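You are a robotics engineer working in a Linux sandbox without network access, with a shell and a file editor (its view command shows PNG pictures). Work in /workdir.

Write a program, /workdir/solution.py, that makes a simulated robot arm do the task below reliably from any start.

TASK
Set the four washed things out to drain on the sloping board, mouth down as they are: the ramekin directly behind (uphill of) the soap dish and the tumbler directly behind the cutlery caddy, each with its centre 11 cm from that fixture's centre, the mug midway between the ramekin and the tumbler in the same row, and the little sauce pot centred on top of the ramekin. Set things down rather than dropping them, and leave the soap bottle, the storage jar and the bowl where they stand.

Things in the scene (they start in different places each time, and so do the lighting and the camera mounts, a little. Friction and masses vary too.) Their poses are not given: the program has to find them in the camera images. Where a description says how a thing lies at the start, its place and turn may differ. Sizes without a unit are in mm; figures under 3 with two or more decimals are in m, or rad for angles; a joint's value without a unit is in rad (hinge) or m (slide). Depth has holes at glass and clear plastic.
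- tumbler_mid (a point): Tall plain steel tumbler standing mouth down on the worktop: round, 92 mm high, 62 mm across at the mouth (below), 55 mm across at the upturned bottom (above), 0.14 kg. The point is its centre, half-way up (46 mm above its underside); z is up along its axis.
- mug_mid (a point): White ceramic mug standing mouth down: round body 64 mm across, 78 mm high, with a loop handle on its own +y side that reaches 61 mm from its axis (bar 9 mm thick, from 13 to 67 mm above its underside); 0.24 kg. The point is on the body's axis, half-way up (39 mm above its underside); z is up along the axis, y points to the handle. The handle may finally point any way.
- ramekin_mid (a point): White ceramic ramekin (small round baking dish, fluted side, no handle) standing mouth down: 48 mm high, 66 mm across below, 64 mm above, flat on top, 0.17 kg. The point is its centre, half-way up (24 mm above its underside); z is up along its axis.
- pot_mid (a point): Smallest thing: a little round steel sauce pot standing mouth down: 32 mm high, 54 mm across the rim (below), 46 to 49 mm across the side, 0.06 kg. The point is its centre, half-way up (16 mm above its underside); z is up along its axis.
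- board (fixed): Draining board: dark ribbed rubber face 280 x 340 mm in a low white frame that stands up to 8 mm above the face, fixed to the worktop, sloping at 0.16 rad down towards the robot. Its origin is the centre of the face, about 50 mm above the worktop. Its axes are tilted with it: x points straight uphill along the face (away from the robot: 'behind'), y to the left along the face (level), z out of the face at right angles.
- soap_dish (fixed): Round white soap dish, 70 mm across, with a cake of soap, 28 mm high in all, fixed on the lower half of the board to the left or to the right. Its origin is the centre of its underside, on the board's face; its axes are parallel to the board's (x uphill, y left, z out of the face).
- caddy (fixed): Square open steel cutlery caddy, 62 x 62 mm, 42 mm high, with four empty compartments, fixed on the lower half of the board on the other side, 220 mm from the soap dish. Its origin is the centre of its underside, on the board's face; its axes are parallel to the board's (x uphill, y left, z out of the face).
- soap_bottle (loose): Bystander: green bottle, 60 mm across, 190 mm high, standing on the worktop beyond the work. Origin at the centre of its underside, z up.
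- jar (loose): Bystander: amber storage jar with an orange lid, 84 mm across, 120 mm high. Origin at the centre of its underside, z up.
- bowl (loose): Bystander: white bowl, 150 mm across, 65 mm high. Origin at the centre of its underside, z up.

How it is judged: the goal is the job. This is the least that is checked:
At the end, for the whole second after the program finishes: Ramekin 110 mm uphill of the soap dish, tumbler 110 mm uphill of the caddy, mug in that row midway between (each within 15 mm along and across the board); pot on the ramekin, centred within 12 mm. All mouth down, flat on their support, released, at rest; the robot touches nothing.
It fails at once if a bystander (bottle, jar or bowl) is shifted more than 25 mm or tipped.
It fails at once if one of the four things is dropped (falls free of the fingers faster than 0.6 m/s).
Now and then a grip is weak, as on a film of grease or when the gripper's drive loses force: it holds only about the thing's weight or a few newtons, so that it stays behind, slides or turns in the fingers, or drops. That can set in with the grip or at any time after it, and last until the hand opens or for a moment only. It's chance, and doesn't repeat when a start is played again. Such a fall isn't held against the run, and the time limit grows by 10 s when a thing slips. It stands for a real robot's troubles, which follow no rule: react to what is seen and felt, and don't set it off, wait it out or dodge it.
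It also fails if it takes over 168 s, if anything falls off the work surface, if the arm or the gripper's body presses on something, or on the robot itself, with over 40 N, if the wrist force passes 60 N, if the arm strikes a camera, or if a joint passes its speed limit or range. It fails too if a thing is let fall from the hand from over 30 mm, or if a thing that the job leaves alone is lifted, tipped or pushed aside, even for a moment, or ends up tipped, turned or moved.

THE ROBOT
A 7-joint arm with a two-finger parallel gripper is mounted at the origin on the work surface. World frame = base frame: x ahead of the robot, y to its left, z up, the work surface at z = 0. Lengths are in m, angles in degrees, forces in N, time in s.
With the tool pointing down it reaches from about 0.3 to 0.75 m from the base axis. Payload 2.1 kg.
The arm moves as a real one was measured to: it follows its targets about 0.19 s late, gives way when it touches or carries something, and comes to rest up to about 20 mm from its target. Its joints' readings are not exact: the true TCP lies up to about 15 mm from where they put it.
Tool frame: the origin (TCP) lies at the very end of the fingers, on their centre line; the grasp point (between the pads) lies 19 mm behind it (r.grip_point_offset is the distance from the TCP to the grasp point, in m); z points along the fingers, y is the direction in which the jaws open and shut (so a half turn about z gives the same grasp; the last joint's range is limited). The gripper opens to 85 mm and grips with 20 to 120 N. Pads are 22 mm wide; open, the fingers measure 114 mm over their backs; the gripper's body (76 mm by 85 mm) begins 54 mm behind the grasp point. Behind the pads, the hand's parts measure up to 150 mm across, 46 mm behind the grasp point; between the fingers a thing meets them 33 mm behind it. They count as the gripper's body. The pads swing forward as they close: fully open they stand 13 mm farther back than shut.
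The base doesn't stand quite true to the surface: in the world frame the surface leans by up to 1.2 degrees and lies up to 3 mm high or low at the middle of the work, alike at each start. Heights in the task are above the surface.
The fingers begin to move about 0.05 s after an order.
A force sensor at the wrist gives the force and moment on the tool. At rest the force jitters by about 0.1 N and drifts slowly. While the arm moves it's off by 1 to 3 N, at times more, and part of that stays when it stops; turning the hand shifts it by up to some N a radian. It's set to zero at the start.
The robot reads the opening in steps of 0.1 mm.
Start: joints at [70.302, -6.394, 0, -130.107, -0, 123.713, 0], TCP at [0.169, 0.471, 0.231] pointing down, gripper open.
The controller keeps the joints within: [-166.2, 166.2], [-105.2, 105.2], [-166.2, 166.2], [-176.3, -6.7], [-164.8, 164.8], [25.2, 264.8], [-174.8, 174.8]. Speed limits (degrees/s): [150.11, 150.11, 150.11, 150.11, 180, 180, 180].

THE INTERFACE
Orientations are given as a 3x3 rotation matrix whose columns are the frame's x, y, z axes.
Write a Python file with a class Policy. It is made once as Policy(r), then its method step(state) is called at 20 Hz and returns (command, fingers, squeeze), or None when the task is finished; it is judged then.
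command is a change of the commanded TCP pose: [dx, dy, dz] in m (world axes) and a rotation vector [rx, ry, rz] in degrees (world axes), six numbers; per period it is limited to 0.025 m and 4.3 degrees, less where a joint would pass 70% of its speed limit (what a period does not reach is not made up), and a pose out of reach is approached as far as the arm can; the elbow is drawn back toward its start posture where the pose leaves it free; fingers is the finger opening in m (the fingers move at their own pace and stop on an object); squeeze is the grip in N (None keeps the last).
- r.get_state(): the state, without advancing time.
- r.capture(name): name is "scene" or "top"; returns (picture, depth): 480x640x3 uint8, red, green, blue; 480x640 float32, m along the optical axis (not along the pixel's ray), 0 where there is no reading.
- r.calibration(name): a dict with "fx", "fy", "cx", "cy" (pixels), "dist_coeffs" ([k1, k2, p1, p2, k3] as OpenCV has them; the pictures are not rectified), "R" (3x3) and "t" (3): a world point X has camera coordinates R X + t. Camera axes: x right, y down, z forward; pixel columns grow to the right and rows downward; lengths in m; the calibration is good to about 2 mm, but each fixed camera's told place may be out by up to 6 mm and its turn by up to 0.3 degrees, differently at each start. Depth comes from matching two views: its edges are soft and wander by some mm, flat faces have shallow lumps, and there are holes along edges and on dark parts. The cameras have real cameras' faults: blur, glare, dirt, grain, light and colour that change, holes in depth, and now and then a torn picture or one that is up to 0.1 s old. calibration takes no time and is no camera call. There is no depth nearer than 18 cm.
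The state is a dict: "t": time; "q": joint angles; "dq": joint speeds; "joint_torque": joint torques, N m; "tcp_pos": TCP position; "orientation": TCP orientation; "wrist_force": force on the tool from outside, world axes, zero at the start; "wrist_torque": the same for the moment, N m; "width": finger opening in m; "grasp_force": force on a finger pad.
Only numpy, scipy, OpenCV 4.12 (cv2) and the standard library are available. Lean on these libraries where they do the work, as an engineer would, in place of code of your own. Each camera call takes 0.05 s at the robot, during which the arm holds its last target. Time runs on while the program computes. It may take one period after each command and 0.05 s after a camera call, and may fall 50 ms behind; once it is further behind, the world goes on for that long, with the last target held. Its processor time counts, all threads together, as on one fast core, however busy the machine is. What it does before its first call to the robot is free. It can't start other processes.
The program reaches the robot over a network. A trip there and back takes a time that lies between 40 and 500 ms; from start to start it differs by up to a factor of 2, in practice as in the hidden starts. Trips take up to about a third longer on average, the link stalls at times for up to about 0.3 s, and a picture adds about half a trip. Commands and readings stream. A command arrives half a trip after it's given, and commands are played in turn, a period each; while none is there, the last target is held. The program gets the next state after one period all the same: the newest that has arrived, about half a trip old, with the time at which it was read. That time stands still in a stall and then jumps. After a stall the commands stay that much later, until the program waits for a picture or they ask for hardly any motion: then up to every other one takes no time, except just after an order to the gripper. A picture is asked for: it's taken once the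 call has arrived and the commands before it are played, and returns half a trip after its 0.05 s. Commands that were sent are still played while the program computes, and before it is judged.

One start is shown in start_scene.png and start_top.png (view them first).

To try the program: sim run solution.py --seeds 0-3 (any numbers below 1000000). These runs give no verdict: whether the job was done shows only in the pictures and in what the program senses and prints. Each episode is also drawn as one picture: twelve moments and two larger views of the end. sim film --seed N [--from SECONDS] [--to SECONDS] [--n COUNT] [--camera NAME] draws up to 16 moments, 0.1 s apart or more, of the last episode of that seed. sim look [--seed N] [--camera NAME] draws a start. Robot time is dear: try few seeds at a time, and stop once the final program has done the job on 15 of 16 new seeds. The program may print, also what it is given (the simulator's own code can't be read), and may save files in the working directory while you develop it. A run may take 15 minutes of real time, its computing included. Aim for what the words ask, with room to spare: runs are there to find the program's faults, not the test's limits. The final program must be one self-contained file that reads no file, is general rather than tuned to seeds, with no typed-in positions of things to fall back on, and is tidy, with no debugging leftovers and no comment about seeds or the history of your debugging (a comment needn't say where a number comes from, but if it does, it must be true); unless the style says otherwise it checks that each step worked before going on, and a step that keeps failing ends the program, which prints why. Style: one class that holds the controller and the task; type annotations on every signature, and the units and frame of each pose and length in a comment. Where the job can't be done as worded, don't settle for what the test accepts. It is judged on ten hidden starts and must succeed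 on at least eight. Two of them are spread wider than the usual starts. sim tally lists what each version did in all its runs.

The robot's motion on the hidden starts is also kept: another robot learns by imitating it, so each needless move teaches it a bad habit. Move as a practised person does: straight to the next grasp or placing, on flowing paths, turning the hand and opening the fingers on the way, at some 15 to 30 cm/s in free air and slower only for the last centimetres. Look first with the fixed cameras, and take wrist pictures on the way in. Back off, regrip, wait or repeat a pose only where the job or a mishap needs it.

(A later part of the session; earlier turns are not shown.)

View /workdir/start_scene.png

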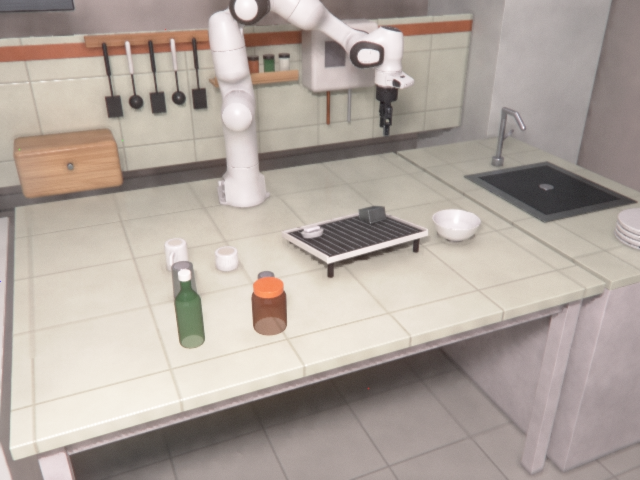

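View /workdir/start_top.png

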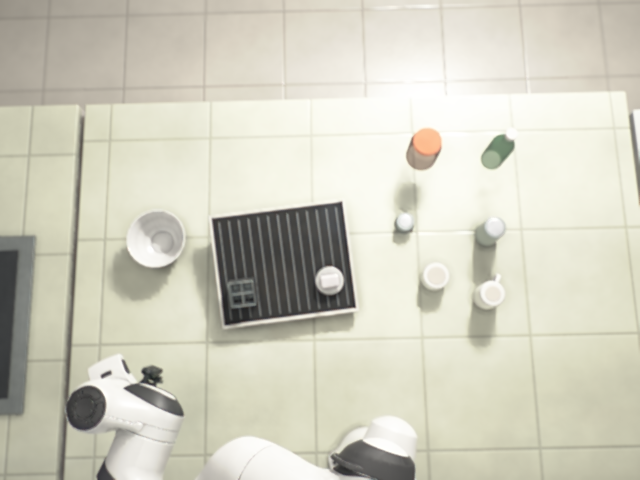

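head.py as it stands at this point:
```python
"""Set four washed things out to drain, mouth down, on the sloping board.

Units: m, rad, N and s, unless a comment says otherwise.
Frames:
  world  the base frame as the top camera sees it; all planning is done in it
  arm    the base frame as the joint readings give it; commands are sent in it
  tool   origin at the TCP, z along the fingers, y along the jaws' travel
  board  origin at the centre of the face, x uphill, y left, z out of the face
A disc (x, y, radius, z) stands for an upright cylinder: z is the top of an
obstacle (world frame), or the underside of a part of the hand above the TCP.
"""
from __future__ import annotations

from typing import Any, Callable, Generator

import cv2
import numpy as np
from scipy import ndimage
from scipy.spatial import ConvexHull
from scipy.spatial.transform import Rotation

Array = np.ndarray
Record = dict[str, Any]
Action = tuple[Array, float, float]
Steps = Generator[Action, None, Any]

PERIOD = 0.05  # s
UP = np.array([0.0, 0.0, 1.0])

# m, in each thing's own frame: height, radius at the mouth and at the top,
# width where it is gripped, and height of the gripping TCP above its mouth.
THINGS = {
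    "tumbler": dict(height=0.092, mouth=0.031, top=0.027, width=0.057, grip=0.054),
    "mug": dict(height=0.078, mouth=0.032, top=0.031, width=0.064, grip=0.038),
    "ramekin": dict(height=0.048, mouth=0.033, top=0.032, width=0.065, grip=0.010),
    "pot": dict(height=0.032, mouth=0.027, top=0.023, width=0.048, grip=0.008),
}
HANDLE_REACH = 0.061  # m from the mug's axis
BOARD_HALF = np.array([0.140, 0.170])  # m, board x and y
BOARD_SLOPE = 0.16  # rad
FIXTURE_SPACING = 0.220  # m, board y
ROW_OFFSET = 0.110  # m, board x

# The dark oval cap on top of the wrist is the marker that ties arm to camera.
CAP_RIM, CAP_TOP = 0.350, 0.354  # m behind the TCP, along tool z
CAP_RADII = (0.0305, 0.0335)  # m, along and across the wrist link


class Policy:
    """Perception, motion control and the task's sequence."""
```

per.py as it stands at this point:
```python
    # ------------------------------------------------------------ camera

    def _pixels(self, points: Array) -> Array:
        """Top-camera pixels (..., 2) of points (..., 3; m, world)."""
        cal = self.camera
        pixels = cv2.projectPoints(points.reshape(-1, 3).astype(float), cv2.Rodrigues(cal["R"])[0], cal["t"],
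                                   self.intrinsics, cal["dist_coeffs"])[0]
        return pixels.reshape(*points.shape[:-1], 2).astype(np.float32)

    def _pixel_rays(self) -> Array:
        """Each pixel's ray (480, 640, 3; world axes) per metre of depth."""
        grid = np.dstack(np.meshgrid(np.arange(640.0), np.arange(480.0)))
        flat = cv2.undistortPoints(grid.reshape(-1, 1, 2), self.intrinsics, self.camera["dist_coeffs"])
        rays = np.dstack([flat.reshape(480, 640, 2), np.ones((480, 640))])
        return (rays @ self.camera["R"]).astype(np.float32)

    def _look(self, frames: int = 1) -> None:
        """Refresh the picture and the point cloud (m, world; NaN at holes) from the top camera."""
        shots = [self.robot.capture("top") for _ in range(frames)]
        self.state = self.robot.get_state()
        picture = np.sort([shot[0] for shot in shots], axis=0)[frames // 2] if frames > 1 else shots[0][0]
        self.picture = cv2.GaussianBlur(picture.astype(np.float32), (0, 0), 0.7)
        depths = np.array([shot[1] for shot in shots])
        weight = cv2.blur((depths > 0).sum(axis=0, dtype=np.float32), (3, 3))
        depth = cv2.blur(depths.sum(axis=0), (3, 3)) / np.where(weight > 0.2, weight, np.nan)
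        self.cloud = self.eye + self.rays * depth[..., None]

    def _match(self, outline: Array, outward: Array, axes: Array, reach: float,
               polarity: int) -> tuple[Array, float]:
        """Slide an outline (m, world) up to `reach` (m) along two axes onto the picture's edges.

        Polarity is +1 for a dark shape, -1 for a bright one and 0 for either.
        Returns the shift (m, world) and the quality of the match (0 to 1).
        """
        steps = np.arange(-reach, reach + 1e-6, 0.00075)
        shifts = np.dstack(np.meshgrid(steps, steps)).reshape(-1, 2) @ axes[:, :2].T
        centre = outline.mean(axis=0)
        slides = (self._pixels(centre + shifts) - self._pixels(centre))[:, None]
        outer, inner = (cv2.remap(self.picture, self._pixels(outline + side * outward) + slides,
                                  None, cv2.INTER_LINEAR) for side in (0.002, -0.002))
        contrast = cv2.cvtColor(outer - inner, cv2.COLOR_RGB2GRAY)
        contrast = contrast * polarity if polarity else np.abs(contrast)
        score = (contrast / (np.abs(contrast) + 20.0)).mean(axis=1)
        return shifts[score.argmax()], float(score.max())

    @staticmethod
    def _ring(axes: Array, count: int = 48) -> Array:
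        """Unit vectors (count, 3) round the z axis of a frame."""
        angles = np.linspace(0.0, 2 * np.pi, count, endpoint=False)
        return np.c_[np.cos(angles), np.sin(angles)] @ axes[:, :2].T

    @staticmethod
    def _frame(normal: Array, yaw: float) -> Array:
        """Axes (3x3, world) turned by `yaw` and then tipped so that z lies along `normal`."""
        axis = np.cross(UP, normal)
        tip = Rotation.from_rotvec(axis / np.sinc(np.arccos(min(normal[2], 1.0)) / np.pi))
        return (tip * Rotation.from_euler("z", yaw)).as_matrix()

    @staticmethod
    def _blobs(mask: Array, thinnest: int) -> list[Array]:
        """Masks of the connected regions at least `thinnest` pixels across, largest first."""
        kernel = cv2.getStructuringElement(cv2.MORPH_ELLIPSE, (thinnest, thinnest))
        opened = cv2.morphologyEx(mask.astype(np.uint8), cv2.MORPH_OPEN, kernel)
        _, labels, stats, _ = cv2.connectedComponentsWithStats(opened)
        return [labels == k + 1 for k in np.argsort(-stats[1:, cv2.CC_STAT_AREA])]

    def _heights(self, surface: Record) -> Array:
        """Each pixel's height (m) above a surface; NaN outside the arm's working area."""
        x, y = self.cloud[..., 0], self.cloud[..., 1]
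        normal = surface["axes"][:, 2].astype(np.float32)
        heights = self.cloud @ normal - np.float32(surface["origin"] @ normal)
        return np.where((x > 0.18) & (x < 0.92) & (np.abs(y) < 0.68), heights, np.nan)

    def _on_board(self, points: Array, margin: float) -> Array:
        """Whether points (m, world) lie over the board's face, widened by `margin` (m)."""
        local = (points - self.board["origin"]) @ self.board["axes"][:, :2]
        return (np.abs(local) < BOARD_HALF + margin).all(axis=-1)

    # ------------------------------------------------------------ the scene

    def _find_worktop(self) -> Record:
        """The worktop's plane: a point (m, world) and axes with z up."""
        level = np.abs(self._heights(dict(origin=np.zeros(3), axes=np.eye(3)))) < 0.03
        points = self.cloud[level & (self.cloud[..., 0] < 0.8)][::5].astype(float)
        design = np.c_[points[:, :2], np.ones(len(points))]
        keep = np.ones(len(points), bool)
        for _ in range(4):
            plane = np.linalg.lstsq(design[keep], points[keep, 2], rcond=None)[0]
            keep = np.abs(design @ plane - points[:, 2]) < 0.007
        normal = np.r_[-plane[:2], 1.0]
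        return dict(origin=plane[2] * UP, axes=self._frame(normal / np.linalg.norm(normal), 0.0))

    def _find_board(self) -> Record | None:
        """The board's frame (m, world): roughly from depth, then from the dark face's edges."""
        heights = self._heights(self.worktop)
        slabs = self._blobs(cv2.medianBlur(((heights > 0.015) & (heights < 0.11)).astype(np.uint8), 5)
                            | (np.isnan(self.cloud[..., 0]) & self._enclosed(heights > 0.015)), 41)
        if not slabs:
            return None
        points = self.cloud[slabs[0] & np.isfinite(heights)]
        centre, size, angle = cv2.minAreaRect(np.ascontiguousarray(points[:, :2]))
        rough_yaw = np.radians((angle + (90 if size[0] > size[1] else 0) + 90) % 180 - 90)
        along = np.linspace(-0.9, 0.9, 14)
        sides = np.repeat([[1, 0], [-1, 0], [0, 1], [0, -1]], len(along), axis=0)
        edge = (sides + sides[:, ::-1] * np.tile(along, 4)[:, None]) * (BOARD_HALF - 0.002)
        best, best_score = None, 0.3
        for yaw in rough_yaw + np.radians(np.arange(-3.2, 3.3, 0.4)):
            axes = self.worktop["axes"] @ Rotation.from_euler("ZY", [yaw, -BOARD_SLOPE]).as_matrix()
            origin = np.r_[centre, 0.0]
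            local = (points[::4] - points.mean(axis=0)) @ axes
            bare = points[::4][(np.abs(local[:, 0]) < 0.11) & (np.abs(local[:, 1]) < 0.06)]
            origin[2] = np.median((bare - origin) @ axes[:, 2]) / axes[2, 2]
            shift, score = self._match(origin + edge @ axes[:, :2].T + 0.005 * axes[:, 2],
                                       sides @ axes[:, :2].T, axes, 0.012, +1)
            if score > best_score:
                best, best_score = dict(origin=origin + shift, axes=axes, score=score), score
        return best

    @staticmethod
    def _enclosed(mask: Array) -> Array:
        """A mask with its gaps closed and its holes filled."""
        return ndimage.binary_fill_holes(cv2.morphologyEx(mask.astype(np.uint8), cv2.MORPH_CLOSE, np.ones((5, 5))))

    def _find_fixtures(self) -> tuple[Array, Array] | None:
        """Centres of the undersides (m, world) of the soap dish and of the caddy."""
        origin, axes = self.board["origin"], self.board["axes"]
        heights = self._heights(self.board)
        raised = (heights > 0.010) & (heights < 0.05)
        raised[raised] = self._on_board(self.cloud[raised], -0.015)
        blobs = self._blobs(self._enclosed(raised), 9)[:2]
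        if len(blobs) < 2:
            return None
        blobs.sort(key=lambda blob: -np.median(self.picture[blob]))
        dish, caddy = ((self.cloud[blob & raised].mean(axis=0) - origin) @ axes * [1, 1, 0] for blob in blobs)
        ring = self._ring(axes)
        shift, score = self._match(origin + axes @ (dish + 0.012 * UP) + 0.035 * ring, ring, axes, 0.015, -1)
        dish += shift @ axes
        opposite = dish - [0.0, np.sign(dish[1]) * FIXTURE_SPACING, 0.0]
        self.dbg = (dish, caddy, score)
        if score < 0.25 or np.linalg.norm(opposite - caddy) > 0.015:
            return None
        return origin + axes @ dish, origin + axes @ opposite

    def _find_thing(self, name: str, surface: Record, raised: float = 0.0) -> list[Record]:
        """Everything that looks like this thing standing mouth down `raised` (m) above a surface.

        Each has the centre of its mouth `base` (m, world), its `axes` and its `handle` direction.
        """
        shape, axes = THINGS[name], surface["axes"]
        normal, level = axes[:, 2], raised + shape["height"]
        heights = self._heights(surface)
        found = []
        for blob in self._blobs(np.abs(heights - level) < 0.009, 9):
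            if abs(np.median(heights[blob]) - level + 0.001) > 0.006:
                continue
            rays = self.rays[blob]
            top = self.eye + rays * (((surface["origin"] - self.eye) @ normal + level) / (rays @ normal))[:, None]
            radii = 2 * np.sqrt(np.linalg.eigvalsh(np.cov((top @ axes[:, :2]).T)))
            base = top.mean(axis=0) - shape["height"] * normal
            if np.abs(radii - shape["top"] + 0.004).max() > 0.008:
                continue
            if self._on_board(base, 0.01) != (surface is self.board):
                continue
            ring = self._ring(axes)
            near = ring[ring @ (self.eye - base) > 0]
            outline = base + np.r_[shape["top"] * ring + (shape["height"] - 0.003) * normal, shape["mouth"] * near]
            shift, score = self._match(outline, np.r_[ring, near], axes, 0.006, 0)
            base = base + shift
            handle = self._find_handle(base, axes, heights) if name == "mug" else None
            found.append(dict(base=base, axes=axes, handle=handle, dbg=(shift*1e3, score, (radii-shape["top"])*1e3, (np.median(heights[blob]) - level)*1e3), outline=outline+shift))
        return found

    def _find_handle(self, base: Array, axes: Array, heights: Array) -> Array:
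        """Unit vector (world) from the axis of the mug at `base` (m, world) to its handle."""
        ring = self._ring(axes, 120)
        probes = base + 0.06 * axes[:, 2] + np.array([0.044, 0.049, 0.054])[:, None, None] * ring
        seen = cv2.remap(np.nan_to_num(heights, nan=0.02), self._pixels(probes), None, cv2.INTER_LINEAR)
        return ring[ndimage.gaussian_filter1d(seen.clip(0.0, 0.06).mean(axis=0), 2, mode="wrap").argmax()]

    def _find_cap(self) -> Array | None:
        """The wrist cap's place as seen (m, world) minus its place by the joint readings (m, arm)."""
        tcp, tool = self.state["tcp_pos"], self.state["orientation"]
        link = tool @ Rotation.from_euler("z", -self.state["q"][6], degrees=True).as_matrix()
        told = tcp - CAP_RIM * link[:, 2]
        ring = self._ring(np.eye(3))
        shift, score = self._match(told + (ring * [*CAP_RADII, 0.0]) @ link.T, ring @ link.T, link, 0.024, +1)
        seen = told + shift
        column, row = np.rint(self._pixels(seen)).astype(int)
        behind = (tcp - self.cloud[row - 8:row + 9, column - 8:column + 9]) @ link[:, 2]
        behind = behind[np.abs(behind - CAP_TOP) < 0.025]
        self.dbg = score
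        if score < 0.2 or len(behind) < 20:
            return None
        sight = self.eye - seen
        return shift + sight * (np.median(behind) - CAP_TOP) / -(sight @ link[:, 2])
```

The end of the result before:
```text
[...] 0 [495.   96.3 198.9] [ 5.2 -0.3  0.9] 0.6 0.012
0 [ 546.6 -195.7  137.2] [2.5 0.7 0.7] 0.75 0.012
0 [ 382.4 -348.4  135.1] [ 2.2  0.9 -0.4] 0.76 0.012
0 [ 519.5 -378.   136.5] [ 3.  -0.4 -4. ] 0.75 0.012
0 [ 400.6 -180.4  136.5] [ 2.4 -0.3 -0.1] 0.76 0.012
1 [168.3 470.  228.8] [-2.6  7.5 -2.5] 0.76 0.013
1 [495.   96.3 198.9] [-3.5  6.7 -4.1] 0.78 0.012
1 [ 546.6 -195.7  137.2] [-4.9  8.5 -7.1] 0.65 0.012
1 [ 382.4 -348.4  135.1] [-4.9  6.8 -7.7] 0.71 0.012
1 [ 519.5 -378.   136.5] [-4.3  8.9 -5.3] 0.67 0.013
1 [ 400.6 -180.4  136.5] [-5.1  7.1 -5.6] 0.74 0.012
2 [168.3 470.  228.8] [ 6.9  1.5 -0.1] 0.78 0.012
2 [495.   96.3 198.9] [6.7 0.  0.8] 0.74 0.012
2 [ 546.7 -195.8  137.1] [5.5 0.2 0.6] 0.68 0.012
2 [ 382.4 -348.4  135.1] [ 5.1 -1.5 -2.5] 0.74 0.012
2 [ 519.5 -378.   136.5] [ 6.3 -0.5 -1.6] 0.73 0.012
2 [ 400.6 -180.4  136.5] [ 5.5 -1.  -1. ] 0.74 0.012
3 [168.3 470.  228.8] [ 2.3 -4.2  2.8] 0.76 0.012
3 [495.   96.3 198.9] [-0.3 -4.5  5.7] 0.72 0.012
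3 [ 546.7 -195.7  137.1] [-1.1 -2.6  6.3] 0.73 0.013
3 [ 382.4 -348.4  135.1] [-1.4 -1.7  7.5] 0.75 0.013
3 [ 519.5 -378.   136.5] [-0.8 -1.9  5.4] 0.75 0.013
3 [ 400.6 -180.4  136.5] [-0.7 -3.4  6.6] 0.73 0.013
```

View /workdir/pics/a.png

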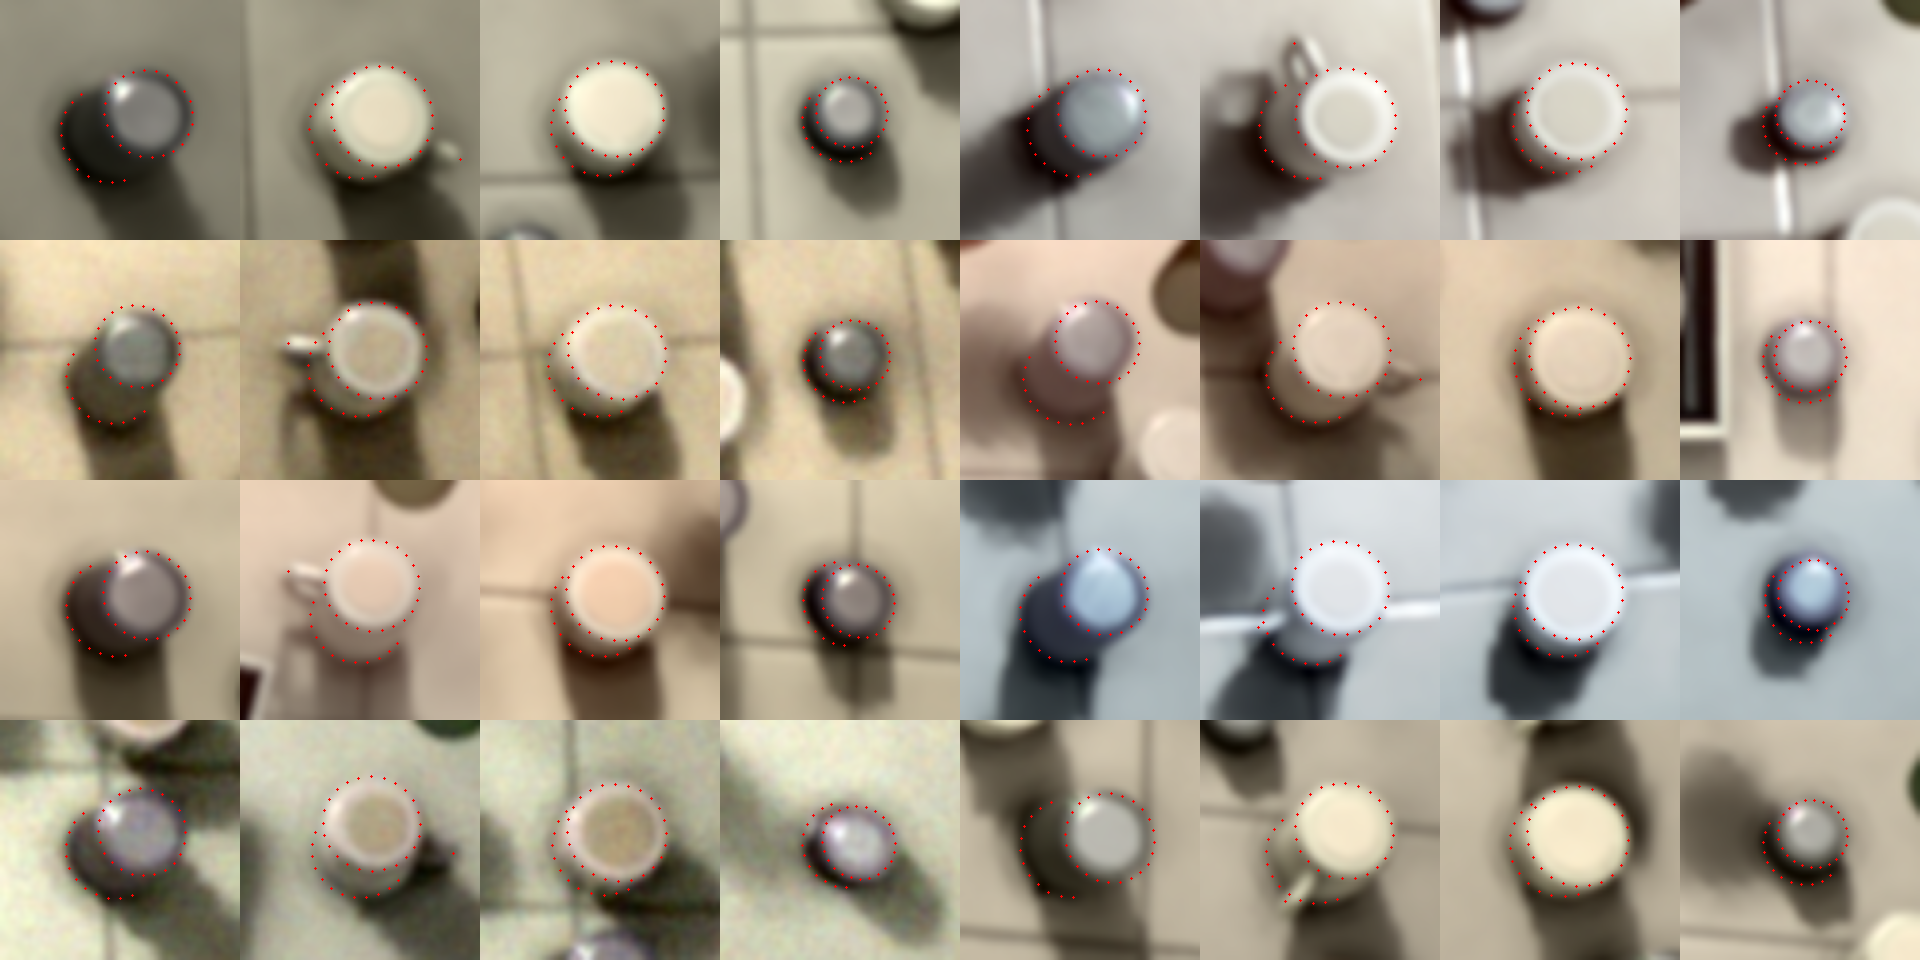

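```bash
cd /workdir; python3 - <<'E'
h=open('head.py').read()
h=h.replace('''

class Policy:''','''FINGER_BIAS = np.zeros(3)

# Discs (m) of the open hand, in the frame that is the tool's with y and z reversed.
HAND = np.array([
    [0.0, 0.048, 0.013, 0.005], [0.0, -0.048, 0.013, 0.005],  # fingers
    [0.0, 0.057, 0.021, 0.042], [0.0, -0.057, 0.021, 0.042],  # knuckles
    [0.0, 0.0, 0.045, 0.065],  # body
    [0.042, -0.042, 0.038, 0.150],  # lug on the flange
])
OPEN = 0.085  # m
SQUEEZE = 40.0  # N
TRAVEL_SPEED, LIFT_SPEED, NEAR_SPEED, TOUCH_SPEED = 0.27, 0.16, 0.06, 0.014  # m/s
TURN_SPEED = 1.0  # rad/s
HEADROOM = 0.030  # m kept above whatever the hand passes over
TOUCH_FORCE, BUMP_FORCE = 3.5, 12.0  # N
TOLERANCE = 0.009  # m from its goal within which a thing counts as in place
MAX_TRIES = 5  # for each thing


class Policy:''')
open('head.py','w').write(h)
p=open('per.py').read()
a=p.index('            rays = self.rays[blob]');b=p.index('        return found')
p=p[:a]+'''            # Soft depth edges eat into the far side of a top, so its rays are followed a little lower.
            rays = self.rays[blob]
            drop = (surface["origin"] - self.eye) @ normal + level - 0.012
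            top = self.eye + rays * (drop / (rays @ normal))[:, None]
            base = top.mean(axis=0) - (shape["height"] - 0.012) * normal
            radii = 2 * np.sqrt(np.linalg.eigvalsh(np.cov((top @ axes[:, :2]).T))) + 0.0035
            if abs(radii.mean() - shape["top"]) > 0.005 or np.ptp(radii) > 0.010:
                continue
            if self._on_board(base, 0.01) != (surface is self.board) or self._hidden(base):
                continue
            if min(np.linalg.norm(base - fixture) for fixture in self.fixtures) < 0.04:
                continue
            ring = self._ring(axes)
            near = ring[ring @ (self.eye - base) > 0]
            outline = base + np.r_[shape["top"] * ring + (shape["height"] - 0.003) * normal, shape["mouth"] * near]
            base = base + self._match(outline, np.r_[ring, near], axes, 0.0075, 0)[0]
            handle = self._find_handle(base, axes, heights) if name == "mug" else None
            found.append(dict(base=base, axes=axes, handle=handle))
'''+p[b:]
p=p.replace('''    # ------------------------------------------------------------ the scene
''','''    def _hidden(self, base: Array) -> bool:
        """Whether the arm covers part of a thing standing at `base` (m, world)."""
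        column, row = np.rint(self._pixels(base + 0.05 * UP)).astype(int).clip(22, [617, 457])
        return bool((self.cloud[row - 22:row + 23, column - 22:column + 23, 2] > 0.22).sum() > 5)

    # ------------------------------------------------------------ the scene
''')
p=p.replace('''    def _find_cap(''','''    def _find_bystanders(self) -> Array:
        """Discs (m, world) round all else that stands on the worktop."""
        heights = self._heights(self.worktop)
        other = (heights > 0.02) & (heights < 0.22) & ~self._on_board(self.cloud, 0.035)
        other &= ~ndimage.maximum_filter(self.cloud[..., 2] > 0.22, 15)
        for thing in self.things.values():
            other[other] = np.linalg.norm((self.cloud[other] - thing["base"])[:, :2], axis=1) > 0.07
        discs = []
        for blob in self._blobs(other, 5):
            top = np.percentile(heights[blob], 90)
            points = self.cloud[blob & (heights > top - 0.02)]
            centre, radius = cv2.minEnclosingCircle(np.ascontiguousarray(points[:, :2]))
            # Glass gives no depth, so a bottle shows only its narrow cap.
            discs.append([*centre, max(radius, 0.032), points[:, 2].max()])
        return np.reshape(discs, (-1, 4))

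    def _find_cap(''')
p=p.replace("        self.dbg = score\n","").replace("        self.dbg = (dish, caddy, score)\n","").replace(", score=score)",")")
open('per.py','w').write(p)
E
cat > init.py <<'E'
    def __init__(self, r: Any) -> None:
        self.robot = r
        self.camera = cal = r.calibration("top")
        self.intrinsics = np.array([[cal["fx"], 0, cal["cx"]], [0, cal["fy"], cal["cy"]], [0, 0, 1]])
        self.eye = (-cal["R"].T @ cal["t"]).astype(np.float32)  # m, world
        self.rays = self._pixel_rays()
        self.picture = self.cloud = np.empty(0)

        self.worktop: Record = {}  # origin (m, world) and axes
        self.board: Record = {}  # origin (m, world) and axes
        self.fixtures: tuple[Array, ...] = ()  # soap dish and caddy; m, world
        self.bystanders = np.empty((0, 4))  # discs; m, world
        self.things: dict[str, Record] = {}  # where each thing was last seen or set down
        self.unconfirmed: set[str] = set()  # things not seen since they were last handled

        self.state: Record = r.get_state()
        self.readings: list[Record] = []  # the last second's states
        self.cap_offsets: list[Array] = []  # m, world minus arm
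        self.offset = np.zeros(3)  # of the TCP; m, world minus arm
        self.position = self.state["tcp_pos"].copy()  # wanted TCP; m, world
        self.attitude = Rotation.from_matrix(self.state["orientation"])  # wanted tool axes, world
        self.trail: list[tuple[Array, Rotation]] = []  # recent wanted poses; m, arm
        self.sent = (self.position, self.attitude)  # commanded pose; m, arm
        self.trim = np.zeros(6)  # added to the wanted pose against friction and sag; m and rad, arm
        self.fingers = OPEN  # m
        self.steps = self._run()

    def step(self, state: Record) -> Action | None:
        """One control period: the next command, or None when the task is over."""
        self.state = state
        if not self.readings or state["t"] > self.readings[-1]["t"]:
            self.readings = self.readings[-19:] + [state]
        try:
            return next(self.steps, None)
        except RuntimeError as failure:
            print(f"Stopped: {failure}")
            return None

E
cat > ctl.py <<'E'
    # ------------------------------------------------------------ keeping track

    def _survey(self) -> None:
        """Find the whole scene before the arm moves."""
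        for _ in range(3):
            self._look(3)
            missing = self._read_scene()
            if missing is None:
                return
        raise RuntimeError(f"cannot find the {missing}")

    def _read_scene(self) -> str | None:
        """Take everything from the present picture; returns what could not be found, if anything."""
        self.worktop = self._find_worktop()
        self.board = self._find_board()
        if not self.board:
            return "draining board"
        self.fixtures = self._find_fixtures()
        if not self.fixtures:
            return "soap dish and the caddy"
        for name in THINGS:
            found = self._find_thing(name, self.worktop)
            if not found:
                return name
            self.things[name] = found[0]
        self.bystanders = self._find_bystanders()
        cap = self._find_cap()
        if cap is None:
            return "wrist"
        self.cap_offsets = [cap]
        self.offset = self._hand_offset()
        self.position = self.sent[0] + self.offset
        return None

    def _review(self, frames: int = 1) -> None:
        """Look again, and update the wrist's offset and every thing that is in view."""
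        self._look(frames)
        cap = self._find_cap() if np.abs(self.state["dq"][:6]).max() < 2.0 else None
        if cap is not None and np.linalg.norm(cap - self.cap_offsets[0]) < 0.012:
            self.cap_offsets.append(cap)
        for name, last in self.things.items():
            if self._hidden(last["base"]) and name not in self.unconfirmed:
                continue
            found = self._find_thing(name, self.worktop) + self._find_thing(name, self.board)
            if name == "pot":
                found += self._find_thing(name, self.board, THINGS["ramekin"]["height"])
            taken = [thing["base"] for other, thing in self.things.items()
                     if other != name and {name, other} != {"pot", "ramekin"}]
            found = [new for new in found if all(np.linalg.norm((new["base"] - base)[:2]) > 0.04 for base in taken)]
            if found:
                self.things[name] = min(found, key=lambda new: np.linalg.norm(new["base"] - last["base"]))
                self.unconfirmed.discard(name)
        if "pot" not in self.unconfirmed and self._in_place("pot"):
            self.unconfirmed.discard("ramekin")

    def _goal(self, name: str) -> Array:
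        """Where the centre of a thing's mouth belongs (m, world)."""
        axes = self.board["axes"]
        if name == "pot":
            below = self.things["ramekin"]["base"] if self._in_place("ramekin") else self._goal("ramekin")
            return below + THINGS["ramekin"]["height"] * axes[:, 2]
        dish, caddy = self.fixtures
        return {"ramekin": dish, "tumbler": caddy, "mug": (dish + caddy) / 2}[name] + ROW_OFFSET * axes[:, 0]

    def _in_place(self, name: str) -> bool:
        """Whether a thing stands at its goal, as far as is known."""
        return bool(np.linalg.norm(self.things[name]["base"] - self._goal(name)) < TOLERANCE)

    # ------------------------------------------------------------ planning

    @staticmethod
    def _discs(name: str, base: Array, normal: Array, handle: Array | None) -> list[list[float]]:
        """Discs (m, world) of a thing whose mouth is centred at `base` (m, world)."""
        top = base + THINGS[name]["height"] * normal
        discs = [[*top[:2], THINGS[name]["mouth"], top[2]]]
        if handle is not None:
            bar = base + (HANDLE_REACH - 0.010) * handle + 0.067 * normal
            discs.append([*bar[:2], 0.010, bar[2]])
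        return discs

    def _obstacles(self, but: str | None) -> Array:
        """Discs (m, world) of the fixtures, the bystanders and all things `but` one."""
        discs = list(self.bystanders)
        for fixture, radius, height in zip(self.fixtures, (0.035, 0.044), (0.028, 0.042)):
            top = fixture + height * self.board["axes"][:, 2]
            discs.append([*top[:2], radius, top[2]])
        for name, thing in self.things.items():
            if name != but:
                discs += self._discs(name, thing["base"], thing["axes"][:, 2], thing["handle"])
        return np.array(discs)

    def _board_discs(self) -> Array:
        """Discs (m, world) that cover the board and its frame."""
        grid = np.dstack(np.meshgrid(*(np.linspace(-half, half, 12) for half in BOARD_HALF))).reshape(-1, 2)
        points = self.board["origin"] + grid @ self.board["axes"][:, :2].T
        return np.c_[points[:, :2], np.full(len(points), 0.02), points[:, 2]]

    @staticmethod
    def _gaps(parts: Array, yaws: Array, places: Array, obstacles: Array) -> Array:
        """Sideways gaps (m; pose, part, obstacle) of the hand's parts at `places` (m, obstacles' frame)."""
        centres = (places[:, :2] @ [1, 1j])[:, None] + np.exp(1j * yaws)[:, None] * (parts[:, :2] @ [1, 1j])
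        return np.abs(centres[..., None] - obstacles[:, :2] @ [1, 1j]) - parts[:, 2, None] - obstacles[:, 2]

    def _clearance(self, parts: Array, yaws: Array, tcp: Array, normal: Array, obstacles: Array) -> Array:
        """For each yaw, the least gap (m) round the hand when it comes down along `normal` to `tcp` (m, world)."""
        local = obstacles.copy()
        local[:, [0, 1, 3]] = (obstacles[:, [0, 1, 3]] - tcp) @ self._frame(normal, 0.0)
        gaps = self._gaps(parts, yaws, np.zeros((1, 2)), local)
        return np.maximum(gaps, 2 * (parts[:, 3, None] - local[:, 3])).min(axis=(1, 2))

    def _tool(self, normal: Array, yaw: float) -> Rotation:
        """Tool axes (world) with the fingers pointing against `normal`."""
        return Rotation.from_matrix(self._frame(normal, yaw) * [1, -1, -1])

    @staticmethod
    def _yaw(attitude: Rotation) -> float:
        """Heading of the tool's x axis (rad, world)."""
        x, y, _ = attitude.as_matrix()[:, 0]
        return float(np.arctan2(y, x))

    def _plan(self, name: str) -> Record:
        """Hand attitudes for taking and placing a thing: clear of its neighbours, with little turning."""
        thing, grip = self.things[name], THINGS[name]["grip"]
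        goal, up, slope = self._goal(name), thing["axes"][:, 2], self.board["axes"][:, 2]
        yaws = np.radians(np.arange(-175.0, 176.0, 5.0))
        obstacles = self._obstacles(name)
        at_pick = self._clearance(HAND, yaws, thing["base"] + grip * up, up, obstacles)[:, None]
        at_goal = self._clearance(HAND, yaws, goal + grip * slope, slope, obstacles)[None, :]
        first_turn = yaws[:, None] - self._yaw(self.attitude)
        second_turn = yaws[None, :] - yaws[:, None]
        cost = sum(turn ** 2 + 1e3 * (np.abs(turn) > 2.8) for turn in (first_turn, second_turn))
        for place, yaw in ((thing["base"], yaws[:, None]), (goal, yaws[None, :])):
            last_joint = np.arctan2(place[1], place[0]) - yaw
            cost = cost + 0.05 * last_joint ** 2 + 1e3 * (np.abs(last_joint) > 2.6)
        if thing["handle"] is not None:
            heading = np.arctan2(thing["handle"][1], thing["handle"][0])
            cost = cost + 60 * np.maximum(np.abs(np.sin(yaws[:, None] - heading)) - 0.35, 0) ** 2
            cost = cost + 1e3 * (np.abs(np.sin(yaws[:, None] - heading)) > 0.7)
            row = [self._discs(other, self._goal(other), slope, None)[0] for other in ("ramekin", "tumbler")]
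            bar = np.array([[HANDLE_REACH - 0.010, 0.0, 0.010, 0.0]])
            beside = self._clearance(bar, (heading + second_turn).ravel(), goal, slope, np.r_[obstacles, row])
            at_goal = np.minimum(at_goal, beside.reshape(cost.shape))
        cost = cost + sum((np.maximum(0.026 - gap, 0) / 0.008) ** 2 for gap in (at_pick, at_goal))
        best = np.unravel_index(cost.argmin(), cost.shape)
        return dict(name=name, pick=self._tool(up, yaws[best[0]]), place=self._tool(slope, yaws[best[1]]),
                    clearance=np.minimum(at_pick, at_goal)[best])

    def _next_job(self) -> Record | None:
        """The plan for the next thing: far end of the row first, so that nothing is carried over it."""
        waiting = [name for name in THINGS if not self._in_place(name)]
        if not waiting:
            return None
        source = np.mean([self.things[name]["base"] for name in waiting], axis=0)
        if "ramekin" in waiting and "pot" in waiting:
            waiting.remove("pot")
        plans = [self._plan(name) for name in waiting]
        return max(plans, key=lambda plan: (min(plan["clearance"], 0.018),
                                            np.linalg.norm(self._goal(plan["name"]) - source)))

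    def _route(self, start: Array, end: Array, attitude: Rotation, held: str | None) -> list[tuple]:
        """Waypoints of the lowest arch from `start` to `end` (m, world) that clears all below it."""
        share = np.linspace(0.0, 1.0, 41)
        line = start + share[:, None] * (end - start)
        turn = (attitude * self.attitude.inv()).as_rotvec()
        parts = HAND
        if held:
            radius = HANDLE_REACH if held == "mug" else THINGS[held]["mouth"]
            parts = np.r_[HAND, [[0.0, 0.0, radius, -THINGS[held]["grip"]]]]
        obstacles = np.r_[self._obstacles(held), self._board_discs()]
        gaps = self._gaps(parts, self._yaw(self.attitude) + share * turn[2], line, obstacles)
        from_ends = np.minimum(share, 1 - share) * np.linalg.norm((end - start)[:2])
        margin = np.minimum(0.012 + 0.5 * from_ends, 0.035)
        needed = np.where(gaps < margin[:, None, None], obstacles[:, 3] - parts[:, 3, None] + HEADROOM, 0.0)
        line[:, 2] = np.maximum(line[:, 2], needed.max(axis=(1, 2)))
        hull = ConvexHull(np.r_[np.c_[share, line[:, 2]], [[0.0, -1.0], [1.0, -1.0]]])
        waypoints, last = [], self.position
        for point, part in [(line[k], share[k]) for k in np.sort(hull.vertices)[:-2]] + [(end, 1.0)]:
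            steepness = abs(point[2] - last[2]) / (np.linalg.norm(point - last) + 1e-9)
            speed = TRAVEL_SPEED + (LIFT_SPEED - TRAVEL_SPEED) * steepness ** 2
            waypoints.append((point, Rotation.from_rotvec(part * turn) * self.attitude, speed))
            last = point
        return waypoints

    def _lookout(self, spots: Array) -> Array:
        """The nearest TCP place (m, world) at which the arm hides none of `spots` (m, world)."""
        reach, bearing = (grid.ravel() for grid in np.meshgrid(np.arange(0.36, 0.61, 0.03), np.arange(-1.1, 1.3, 0.06)))
        places = np.c_[reach * np.cos(bearing), reach * np.sin(bearing), np.full(reach.size, 0.20)]
        left = np.c_[-np.sin(bearing), np.cos(bearing), np.zeros(reach.size)]
        # Balls round the hand, the wrist and the forearm: m behind, left of and above the TCP, and radius.
        balls = [(0, 0, 0.06, 0.08), (0, 0, 0.19, 0.09), (0, 0, 0.34, 0.05),
                 (0.09, 0.03, 0.27, 0.10), (0.22, 0.03, 0.35, 0.09), (0.40, 0, 0.44, 0.10)]
        sights = (spots - self.eye) / np.linalg.norm(spots - self.eye, axis=1, keepdims=True)
        room = np.full(len(places), 0.05)
        for behind, aside, above, radius in balls:
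            centres = places + behind * np.cross(UP, left) + aside * left + above * UP
            misses = np.linalg.norm(np.cross((centres - self.eye)[:, None], sights), axis=2)
            room = np.minimum(room, misses.min(axis=1) - radius)
        return places[np.argmin(np.linalg.norm(places - self.position, axis=1) - 50 * room)]

    # ------------------------------------------------------------ control

    def _hand_offset(self) -> Array:
        """Where the fingers are (m, world) minus where the joint readings put them (m, arm)."""
        weights = np.r_[0.3, np.ones(len(self.cap_offsets) - 1)]  # the first is taken far from the work
        bearing = Rotation.from_euler("z", np.arctan2(self.position[1], self.position[0]))
        return np.average(self.cap_offsets, axis=0, weights=weights) + bearing.apply(FINGER_BIAS)

    def _tcp(self) -> Array:
        """The measured TCP (m, world)."""
        return self.state["tcp_pos"] + self.offset

    def _heading_for(self) -> tuple[Array, Rotation]:
        """The pose (m, arm) at which the lagging arm would come to rest, from its present speed."""
        old, new = self.readings[-3:][0], self.readings[-1]
        ahead = 0.19 / max(new["t"] - old["t"], 2 * PERIOD)
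        swing = Rotation.from_matrix(new["orientation"] @ old["orientation"].T).as_rotvec()
        return (new["tcp_pos"] + ahead * (new["tcp_pos"] - old["tcp_pos"]),
                Rotation.from_rotvec(ahead * swing) * Rotation.from_matrix(new["orientation"]))

    def _push(self) -> Array:
        """The sudden part of the force on the tool (N, world axes), free of the sensor's slow drift."""
        forces = [reading["wrist_force"] for reading in self.readings]
        return np.mean(forces[-2:], axis=0) - np.median(forces[:15], axis=0)

    def _command(self, trim: bool = True) -> Action:
        """This period's action towards the wanted pose; in slow motion, stray from the path is trimmed away."""
        self.offset = self.offset + np.clip(self._hand_offset() - self.offset, -0.0006, 0.0006)
        self.trail = self.trail[-13:] + [(self.position - self.offset, self.attitude)]
        points = np.array([point for point, _ in self.trail[:-3]]).reshape(-1, 3)
        fresh = self.readings[-1] is self.state
        if trim and fresh and len(points) > 5 and np.linalg.norm((points[-1] - points[-6])[:2]) < 0.01:
            position, attitude = self._heading_for()
            dense = np.linspace(points[:-1], points[1:], 8).reshape(-1, 3)
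            stray = dense[np.linalg.norm(dense - position, axis=1).argmin()] - position
            error = np.r_[stray.clip(-0.006, 0.006), (self.trail[-7][1] * attitude.inv()).as_rotvec().clip(-0.02, 0.02)]
            limit = np.repeat([0.025, 0.05], 3)
            self.trim = np.clip(self.trim + 1.6 * PERIOD * error, -limit, limit)
        move = self.position - self.offset + self.trim[:3] - self.sent[0]
        turn = (Rotation.from_rotvec(self.trim[3:]) * self.attitude * self.sent[1].inv()).as_rotvec()
        move *= 0.02 / max(np.linalg.norm(move), 0.02)
        turn *= 0.07 / max(np.linalg.norm(turn), 0.07)
        self.sent = (self.sent[0] + move, Rotation.from_rotvec(turn) * self.sent[1])
        return np.r_[move, np.degrees(turn)], self.fingers, SQUEEZE

    def _follow(self, waypoints: list[tuple], watch: Callable[[], str | None]) -> Steps:
        """Flow through waypoints (TCP in m, world; attitude; speed in m/s) until `watch` names an event."""
        times, poses = [0.0], [np.r_[self.position, 0.0, 0.0, 0.0]]
        first = self.attitude
        for point, attitude, speed in waypoints:
            poses.append(np.r_[point, (attitude * first.inv()).as_rotvec()])
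            leg = poses[-1] - poses[-2]
            times.append(times[-1] + max(np.linalg.norm(leg[:3]) / speed, np.linalg.norm(leg[3:]) / TURN_SPEED, 1e-6))
        window = np.hanning(15)[1:-1]
        ticks = np.arange(-5 * PERIOD, times[-1] + 7 * PERIOD, PERIOD)
        path = np.array([np.interp(ticks, times, column) for column in np.transpose(poses)]).T
        for pose in ndimage.convolve1d(path, window / window.sum(), axis=0, mode="nearest"):
            self.position, self.attitude = pose[:3], Rotation.from_rotvec(pose[3:]) * first
            yield self._command()
            if event := watch():
                return event
        return None

    def _bumped(self) -> str | None:
        """The event of running into something."""
        return "bump" if np.linalg.norm(self._push()) > BUMP_FORCE else None

    def _hold(self, seconds: float, until: Callable[[], bool] | None = None, trim: bool = False) -> Steps:
        """Keep the wanted pose for a time, or `until` a condition is met; returns whether it was."""
        for _ in range(round(seconds / PERIOD)):
            if until and until():
                return True
            yield self._command(trim)
        return False

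    def _ease_off(self) -> Steps:
        """Take back the part of a descent that the arm, stopped by a contact, has not made."""
        axis = self.attitude.as_matrix()[:, 2]
        excess = max((self.position - self._tcp()) @ axis, 0.0) * axis
        for share in (0.4, 0.3, 0.2, 0.1):
            self.position = self.position - share * excess
            yield self._command(trim=False)

    def _travel(self, end: Array, attitude: Rotation) -> Steps:
        """Draw the empty hand off whatever stands between its fingers and take it to `end` (m, world)."""
        back, start = -self.attitude.as_matrix()[:, 2], self.position
        for name, thing in self.things.items():
            to_top = thing["base"] + THINGS[name]["height"] * thing["axes"][:, 2] - start
            if np.linalg.norm(np.cross(to_top, back)) < 0.05:
                start = start + max(to_top @ back + 0.015, 0.0) * back
        waypoints = [(start, self.attitude, LIFT_SPEED)] + self._route(start, end, attitude, None)
        if (yield from self._follow(waypoints, self._bumped)):
            self.position = self._tcp()
            yield from self._hold(0.5)
            raise RuntimeError("the empty hand ran into something")

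    # ------------------------------------------------------------ the task

    def _holding(self, name: str) -> bool:
        """Whether the fingers stand as far apart as this thing is wide."""
        return abs(self.state["width"] - THINGS[name]["width"]) < 0.008

    def _hover(self, name: str) -> Array:
        """The TCP place (m, world) just above a thing."""
        thing = self.things[name]
        return thing["base"] + (THINGS[name]["height"] + 0.022) * thing["axes"][:, 2]

    def _grasp(self, job: Record) -> Steps:
        """Come down round a thing and close on it; returns what went wrong, if anything."""
        name = job["name"]
        thing = self.things[name]
        target = thing["base"] + THINGS[name]["grip"] * thing["axes"][:, 2]
        watch = lambda: "touch" if self._push()[2] > 5.0 else self._bumped()
        if (yield from self._follow([(target, job["pick"], NEAR_SPEED)], watch)):
            yield from self._ease_off()
            return "the fingers met something on the way down"
        arrived = lambda: watch() or np.linalg.norm(self._heading_for()[0] + self.offset - target) < 0.003
        yield from self._hold(1.0, arrived, trim=True)
        self.fingers = THINGS[name]["width"] - 0.025
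        gripped = lambda: self.state["grasp_force"] > 0.6 * SQUEEZE and self._holding(name)
        return None if (yield from self._hold(1.5, gripped)) else "the fingers got no firm grip"

    def _deliver(self, job: Record) -> Steps:
        """Carry the held thing to its goal and lower it until it touches; returns what went wrong, if anything."""
        name, attitude = job["name"], job["place"]
        thing, normal = self.things[name], self.board["axes"][:, 2]
        grip = thing["axes"][:, 2] @ (self._tcp() - thing["base"])  # m of TCP above the mouth
        pad_axis = self.attitude.as_matrix()[:, 0]
        aside = pad_axis @ (self._tcp() - thing["base"])  # m along tool x, which the jaws do not centre
        target = self._goal(name) + grip * normal + aside * attitude.as_matrix()[:, 0]

        def watch() -> str | None:
            if not self._holding(name):
                return "it slipped out of the fingers"
            local = (self._tcp() - target) @ self.board["axes"]
            if np.linalg.norm(local[:2]) < 0.012 and self._push() @ normal > TOUCH_FORCE:
                return "touch"
            return "it ran into something" if self._bumped() else None

        turn = attitude * self.attitude.inv()
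        waypoints = self._route(self.position + 0.025 * thing["axes"][:, 2], target + 0.035 * normal, attitude, name)
        waypoints += [(target + 0.010 * normal, attitude, NEAR_SPEED), (target - 0.025 * normal, attitude, TOUCH_SPEED)]
        event = yield from self._follow(waypoints, watch)
        if event != "touch":
            return event or "it met no support"
        yield from self._ease_off()
        handle = None if thing["handle"] is None else turn.apply(thing["handle"])
        self.things[name] = dict(base=self._goal(name), axes=self.board["axes"], handle=handle)
        return None

    def _release(self) -> Steps:
        """Open the fingers and see that they do."""
        wider = min(self.state["width"] + 0.002, OPEN - 0.002)
        self.fingers = OPEN
        if not (yield from self._hold(2.0, lambda: self.state["width"] > wider)):
            raise RuntimeError("the fingers do not open")

    def _inspect(self) -> Steps:
        """Move the arm out of the camera's way and find the things not seen since they were handled."""
        spots = np.array([self.things[name]["base"] for name in self.unconfirmed])
        yield from self._travel(self._lookout(spots), self._tool(UP, self._yaw(self.attitude)))
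        yield from self._hold(0.2)
        for frames in (1, 3, 3):
            self._review(frames)
            if not self.unconfirmed:
                return
        raise RuntimeError(f"cannot see the {' or the '.join(sorted(self.unconfirmed))} standing mouth down")

    def _run(self) -> Steps:
        """Move each thing in turn; the picture taken above the next one checks the one before."""
        self._survey()
        tries = dict.fromkeys(THINGS, 0)
        while (job := self._next_job()) or self.unconfirmed:
            if not job:
                yield from self._inspect()
                continue
            name = job["name"]
            tries[name] += 1
            if tries[name] > MAX_TRIES:
                raise RuntimeError(f"the {name} is still not in place after {MAX_TRIES} tries")
            yield from self._travel(self._hover(name), job["pick"])
            yield from self._hold(0.15, trim=True)
            self._review()
            self.unconfirmed.add(name)
            mishap = (yield from self._grasp(job)) or (yield from self._deliver(job))
            yield from self._release()
            if mishap:
                print(f"{name}: {mishap}")
                yield from self._inspect()
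        print("All four things are in place.")
E
cat > dbg.py <<'E'

import pickle, time
Base=Policy
np.set_printoptions(precision=1,suppress=True,linewidth=200)
class Policy(Base):
    def __init__(s,r):
        s.log=[];s.shots=[];s.ev=[]
        super().__init__(r)
    def step(s,st):
        try: a=super().step(st)
        except Exception:
            import traceback;print(traceback.format_exc());a=None
        s.log.append(dict(st=st,ref=s.position.copy(),att=s.attitude.as_matrix(),off=s.offset.copy(),trim=s.trim.copy(),f=s.fingers,a=a))
        if a is None or len(s.log)%100==0:
            name='d3/%.5f.pkl'%s.camera['t'][0]
            if len(s.log)<=100: print(name)
            pickle.dump(dict(log=s.log,shots=s.shots if a is None else [],cal=s.camera,ev=s.ev),open(name,'wb'))
        if a is None and len(s.things)==4:
            print('END',{n:((t['base']-s._goal(n))@s.board['axes']*1e3).round(1)[:2].tolist() for n,t in s.things.items()},'caps',np.array(s.cap_offsets).ravel()*1e3)
        return a
    def _look(s,frames=1):
        r=s.robot;got=[]
        class W:
            def capture(_,n): got.append(r.capture(n));return got[-1]
            def get_state(_): return r.get_state()
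        s.robot=W();super()._look(frames);s.robot=r
        s.shots.append(dict(fr=got,st=s.state,i=len(s.log)))
    def _grasp(s,job):
        n=job['name'];t=s.things[n];s.ev.append(('grasp',n,len(s.log),s._obstacles(n),dict(t)))
        m=yield from super()._grasp(job)
        print('%.1f grasp'%s.state['t'],n,m,t['base']*1e3,'yaw %.0f>%.0f clr %.0f'%(np.degrees(s._yaw(job['pick'])),np.degrees(s._yaw(job['place'])),job['clearance']*1e3),'err',(s._tcp()-s.position)*1e3,'w %.1f'%(s.state['width']*1e3))
        return m
    def _deliver(s,job):
        n=job['name'];t=s.things[n];s.g=(s._tcp()-t['base'])@t['axes'][:,2];s.ev.append(('deliver',n,len(s.log),s._board_discs()))
        m=yield from super()._deliver(job)
        s.ev.append(('placed',n,len(s.log),s._obstacles(None)))
        print('%.1f   place'%s.state['t'],n,m,((s._tcp()-s._goal(n))@s.board['axes']-[0,0,s.g])*1e3,'w %.1f'%(s.state['width']*1e3))
        return m
E
cat > calx.py <<'E'
    def _run(s):
        s._survey()
        for yaw0 in (90,0):
            done=[]
            for n in ('tumbler','ramekin'):
                t=s.things[n];up=t['axes'][:,2]
                ys=np.radians(yaw0+np.array([0,-15,15,-30,30.]))
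                c=s._clearance(HAND,ys,t['base']+THINGS[n]['grip']*up,up,s._obstacles(n));k=np.argmax(np.minimum(c,.02))
                if c[k]<.015: continue
                job=dict(name=n,pick=s._tool(up,ys[k]),place=s._tool(up,ys[k]),clearance=c[k])
                yield from s._travel(s._hover(n),job['pick']);yield from s._hold(.15,trim=True);s._review()
                yield from s._grasp(job);yield from s._hold(.3)
                done.append((n,s.state));s._look();cap=s._find_cap();done[-1]+=(cap,)
                s.shots[-1]['scene']=s.robot.capture('scene');s.shots[-1]['scal']=s.robot.calibration('scene')
                yield from s._release();s.unconfirmed.add(n)
            yield from s._inspect()
            for n,st,cap in done:
                t=s.things[n];p=t['base']+(THINGS[n]['grip']+.012)*t['axes'][:,2];y=st['orientation'][:,1]
                print('CAL',n,*np.round(st['tcp_pos'],4),*np.round(y[:2],3),round((p-st['tcp_pos'])@y*1e3,2),*np.round(cap*1e3,2),*np.round(s.worktop['axes'][:2,2]*1e3,2),'|',round((p-st['tcp_pos']-cap)@y*1e3,2))
E
mkdir -p d3; cat head.py init.py per.py ctl.py > solution.py; rm head.py init.py per.py ctl.py init0.py
cat > go.sh <<'E'
sim run $1 --seeds $2 > o.txt; awk '/^seed [0-9]+:/{s=$2+0} /d3\/.*pkl/{system("mv -- "$1" d3/s"s".pkl")}' o.txt; grep -v 'd3/\|printed:' o.txt | sed 's/(forces smoothed.*limit)//'; cat o.txt >> all.txt
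E
cat solution.py dbg.py calx.py > cal.py; bash go.sh cal.py 0-0
```

```text
seed 0: ran (34.41 s, 0.41 s of it while the program computed)
  peaks : {'wrist_N': 12.83, 'joint_speed': 0.45}
    7.7 grasp tumbler None [ 441.3 -368.7    4.9] yaw 90>90 clr 70 err [ 0.6 -1.1  4.1] w 55.5
    13.5 grasp ramekin None [ 639.4 -272.1    1.4] yaw 105>105 clr 26 err [ 1.1 -1.5  4.6] w 63.5
    CAL tumbler 0.4348 -0.3705 0.0625 1.0 0.0 5.57 1.64 -0.26 -3.32 14.86 4.92 | 3.87
    CAL ramekin 0.6335 -0.2751 0.0155 0.966 0.258 5.28 1.22 -0.46 0.44 14.86 4.92 | 4.23
    24.0 grasp tumbler None [ 439.5 -368.8    4.9] yaw -0>-0 clr 53 err [ 2.  -1.1  2.3] w 55.7
    29.4 grasp ramekin the fingers met something on the way down [ 638.5 -274.7    1.5] yaw -0>-0 clr 48 err [-1.3 -2.7 -0.7] w 85.0
    CAL tumbler 0.4382 -0.3688 0.0617 -0.004 -1.0 -7.68 2.7 -0.29 -3.7 14.86 4.92 | -7.96
    CAL ramekin 0.6363 -0.2786 0.0432 -0.002 -1.0 -0.42 1.95 -0.72 0.37 14.86 4.92 | -1.14
    END {'tumbler': [-36.3, -696.9], 'mug': [-126.4, -468.7], 'ramekin': [139.5, -357.4], 'pot': [34.3, -314.2]} caps [ 7.6  1.3 -0.1  5.  -0.5 -1.6  4.6 -1.2 -0.7  1.5 -1.  -2.2  4.3 -1.   0.4]
seed 0 drawn, picture: /workdir/pics/film_13_0.png
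1 run
```

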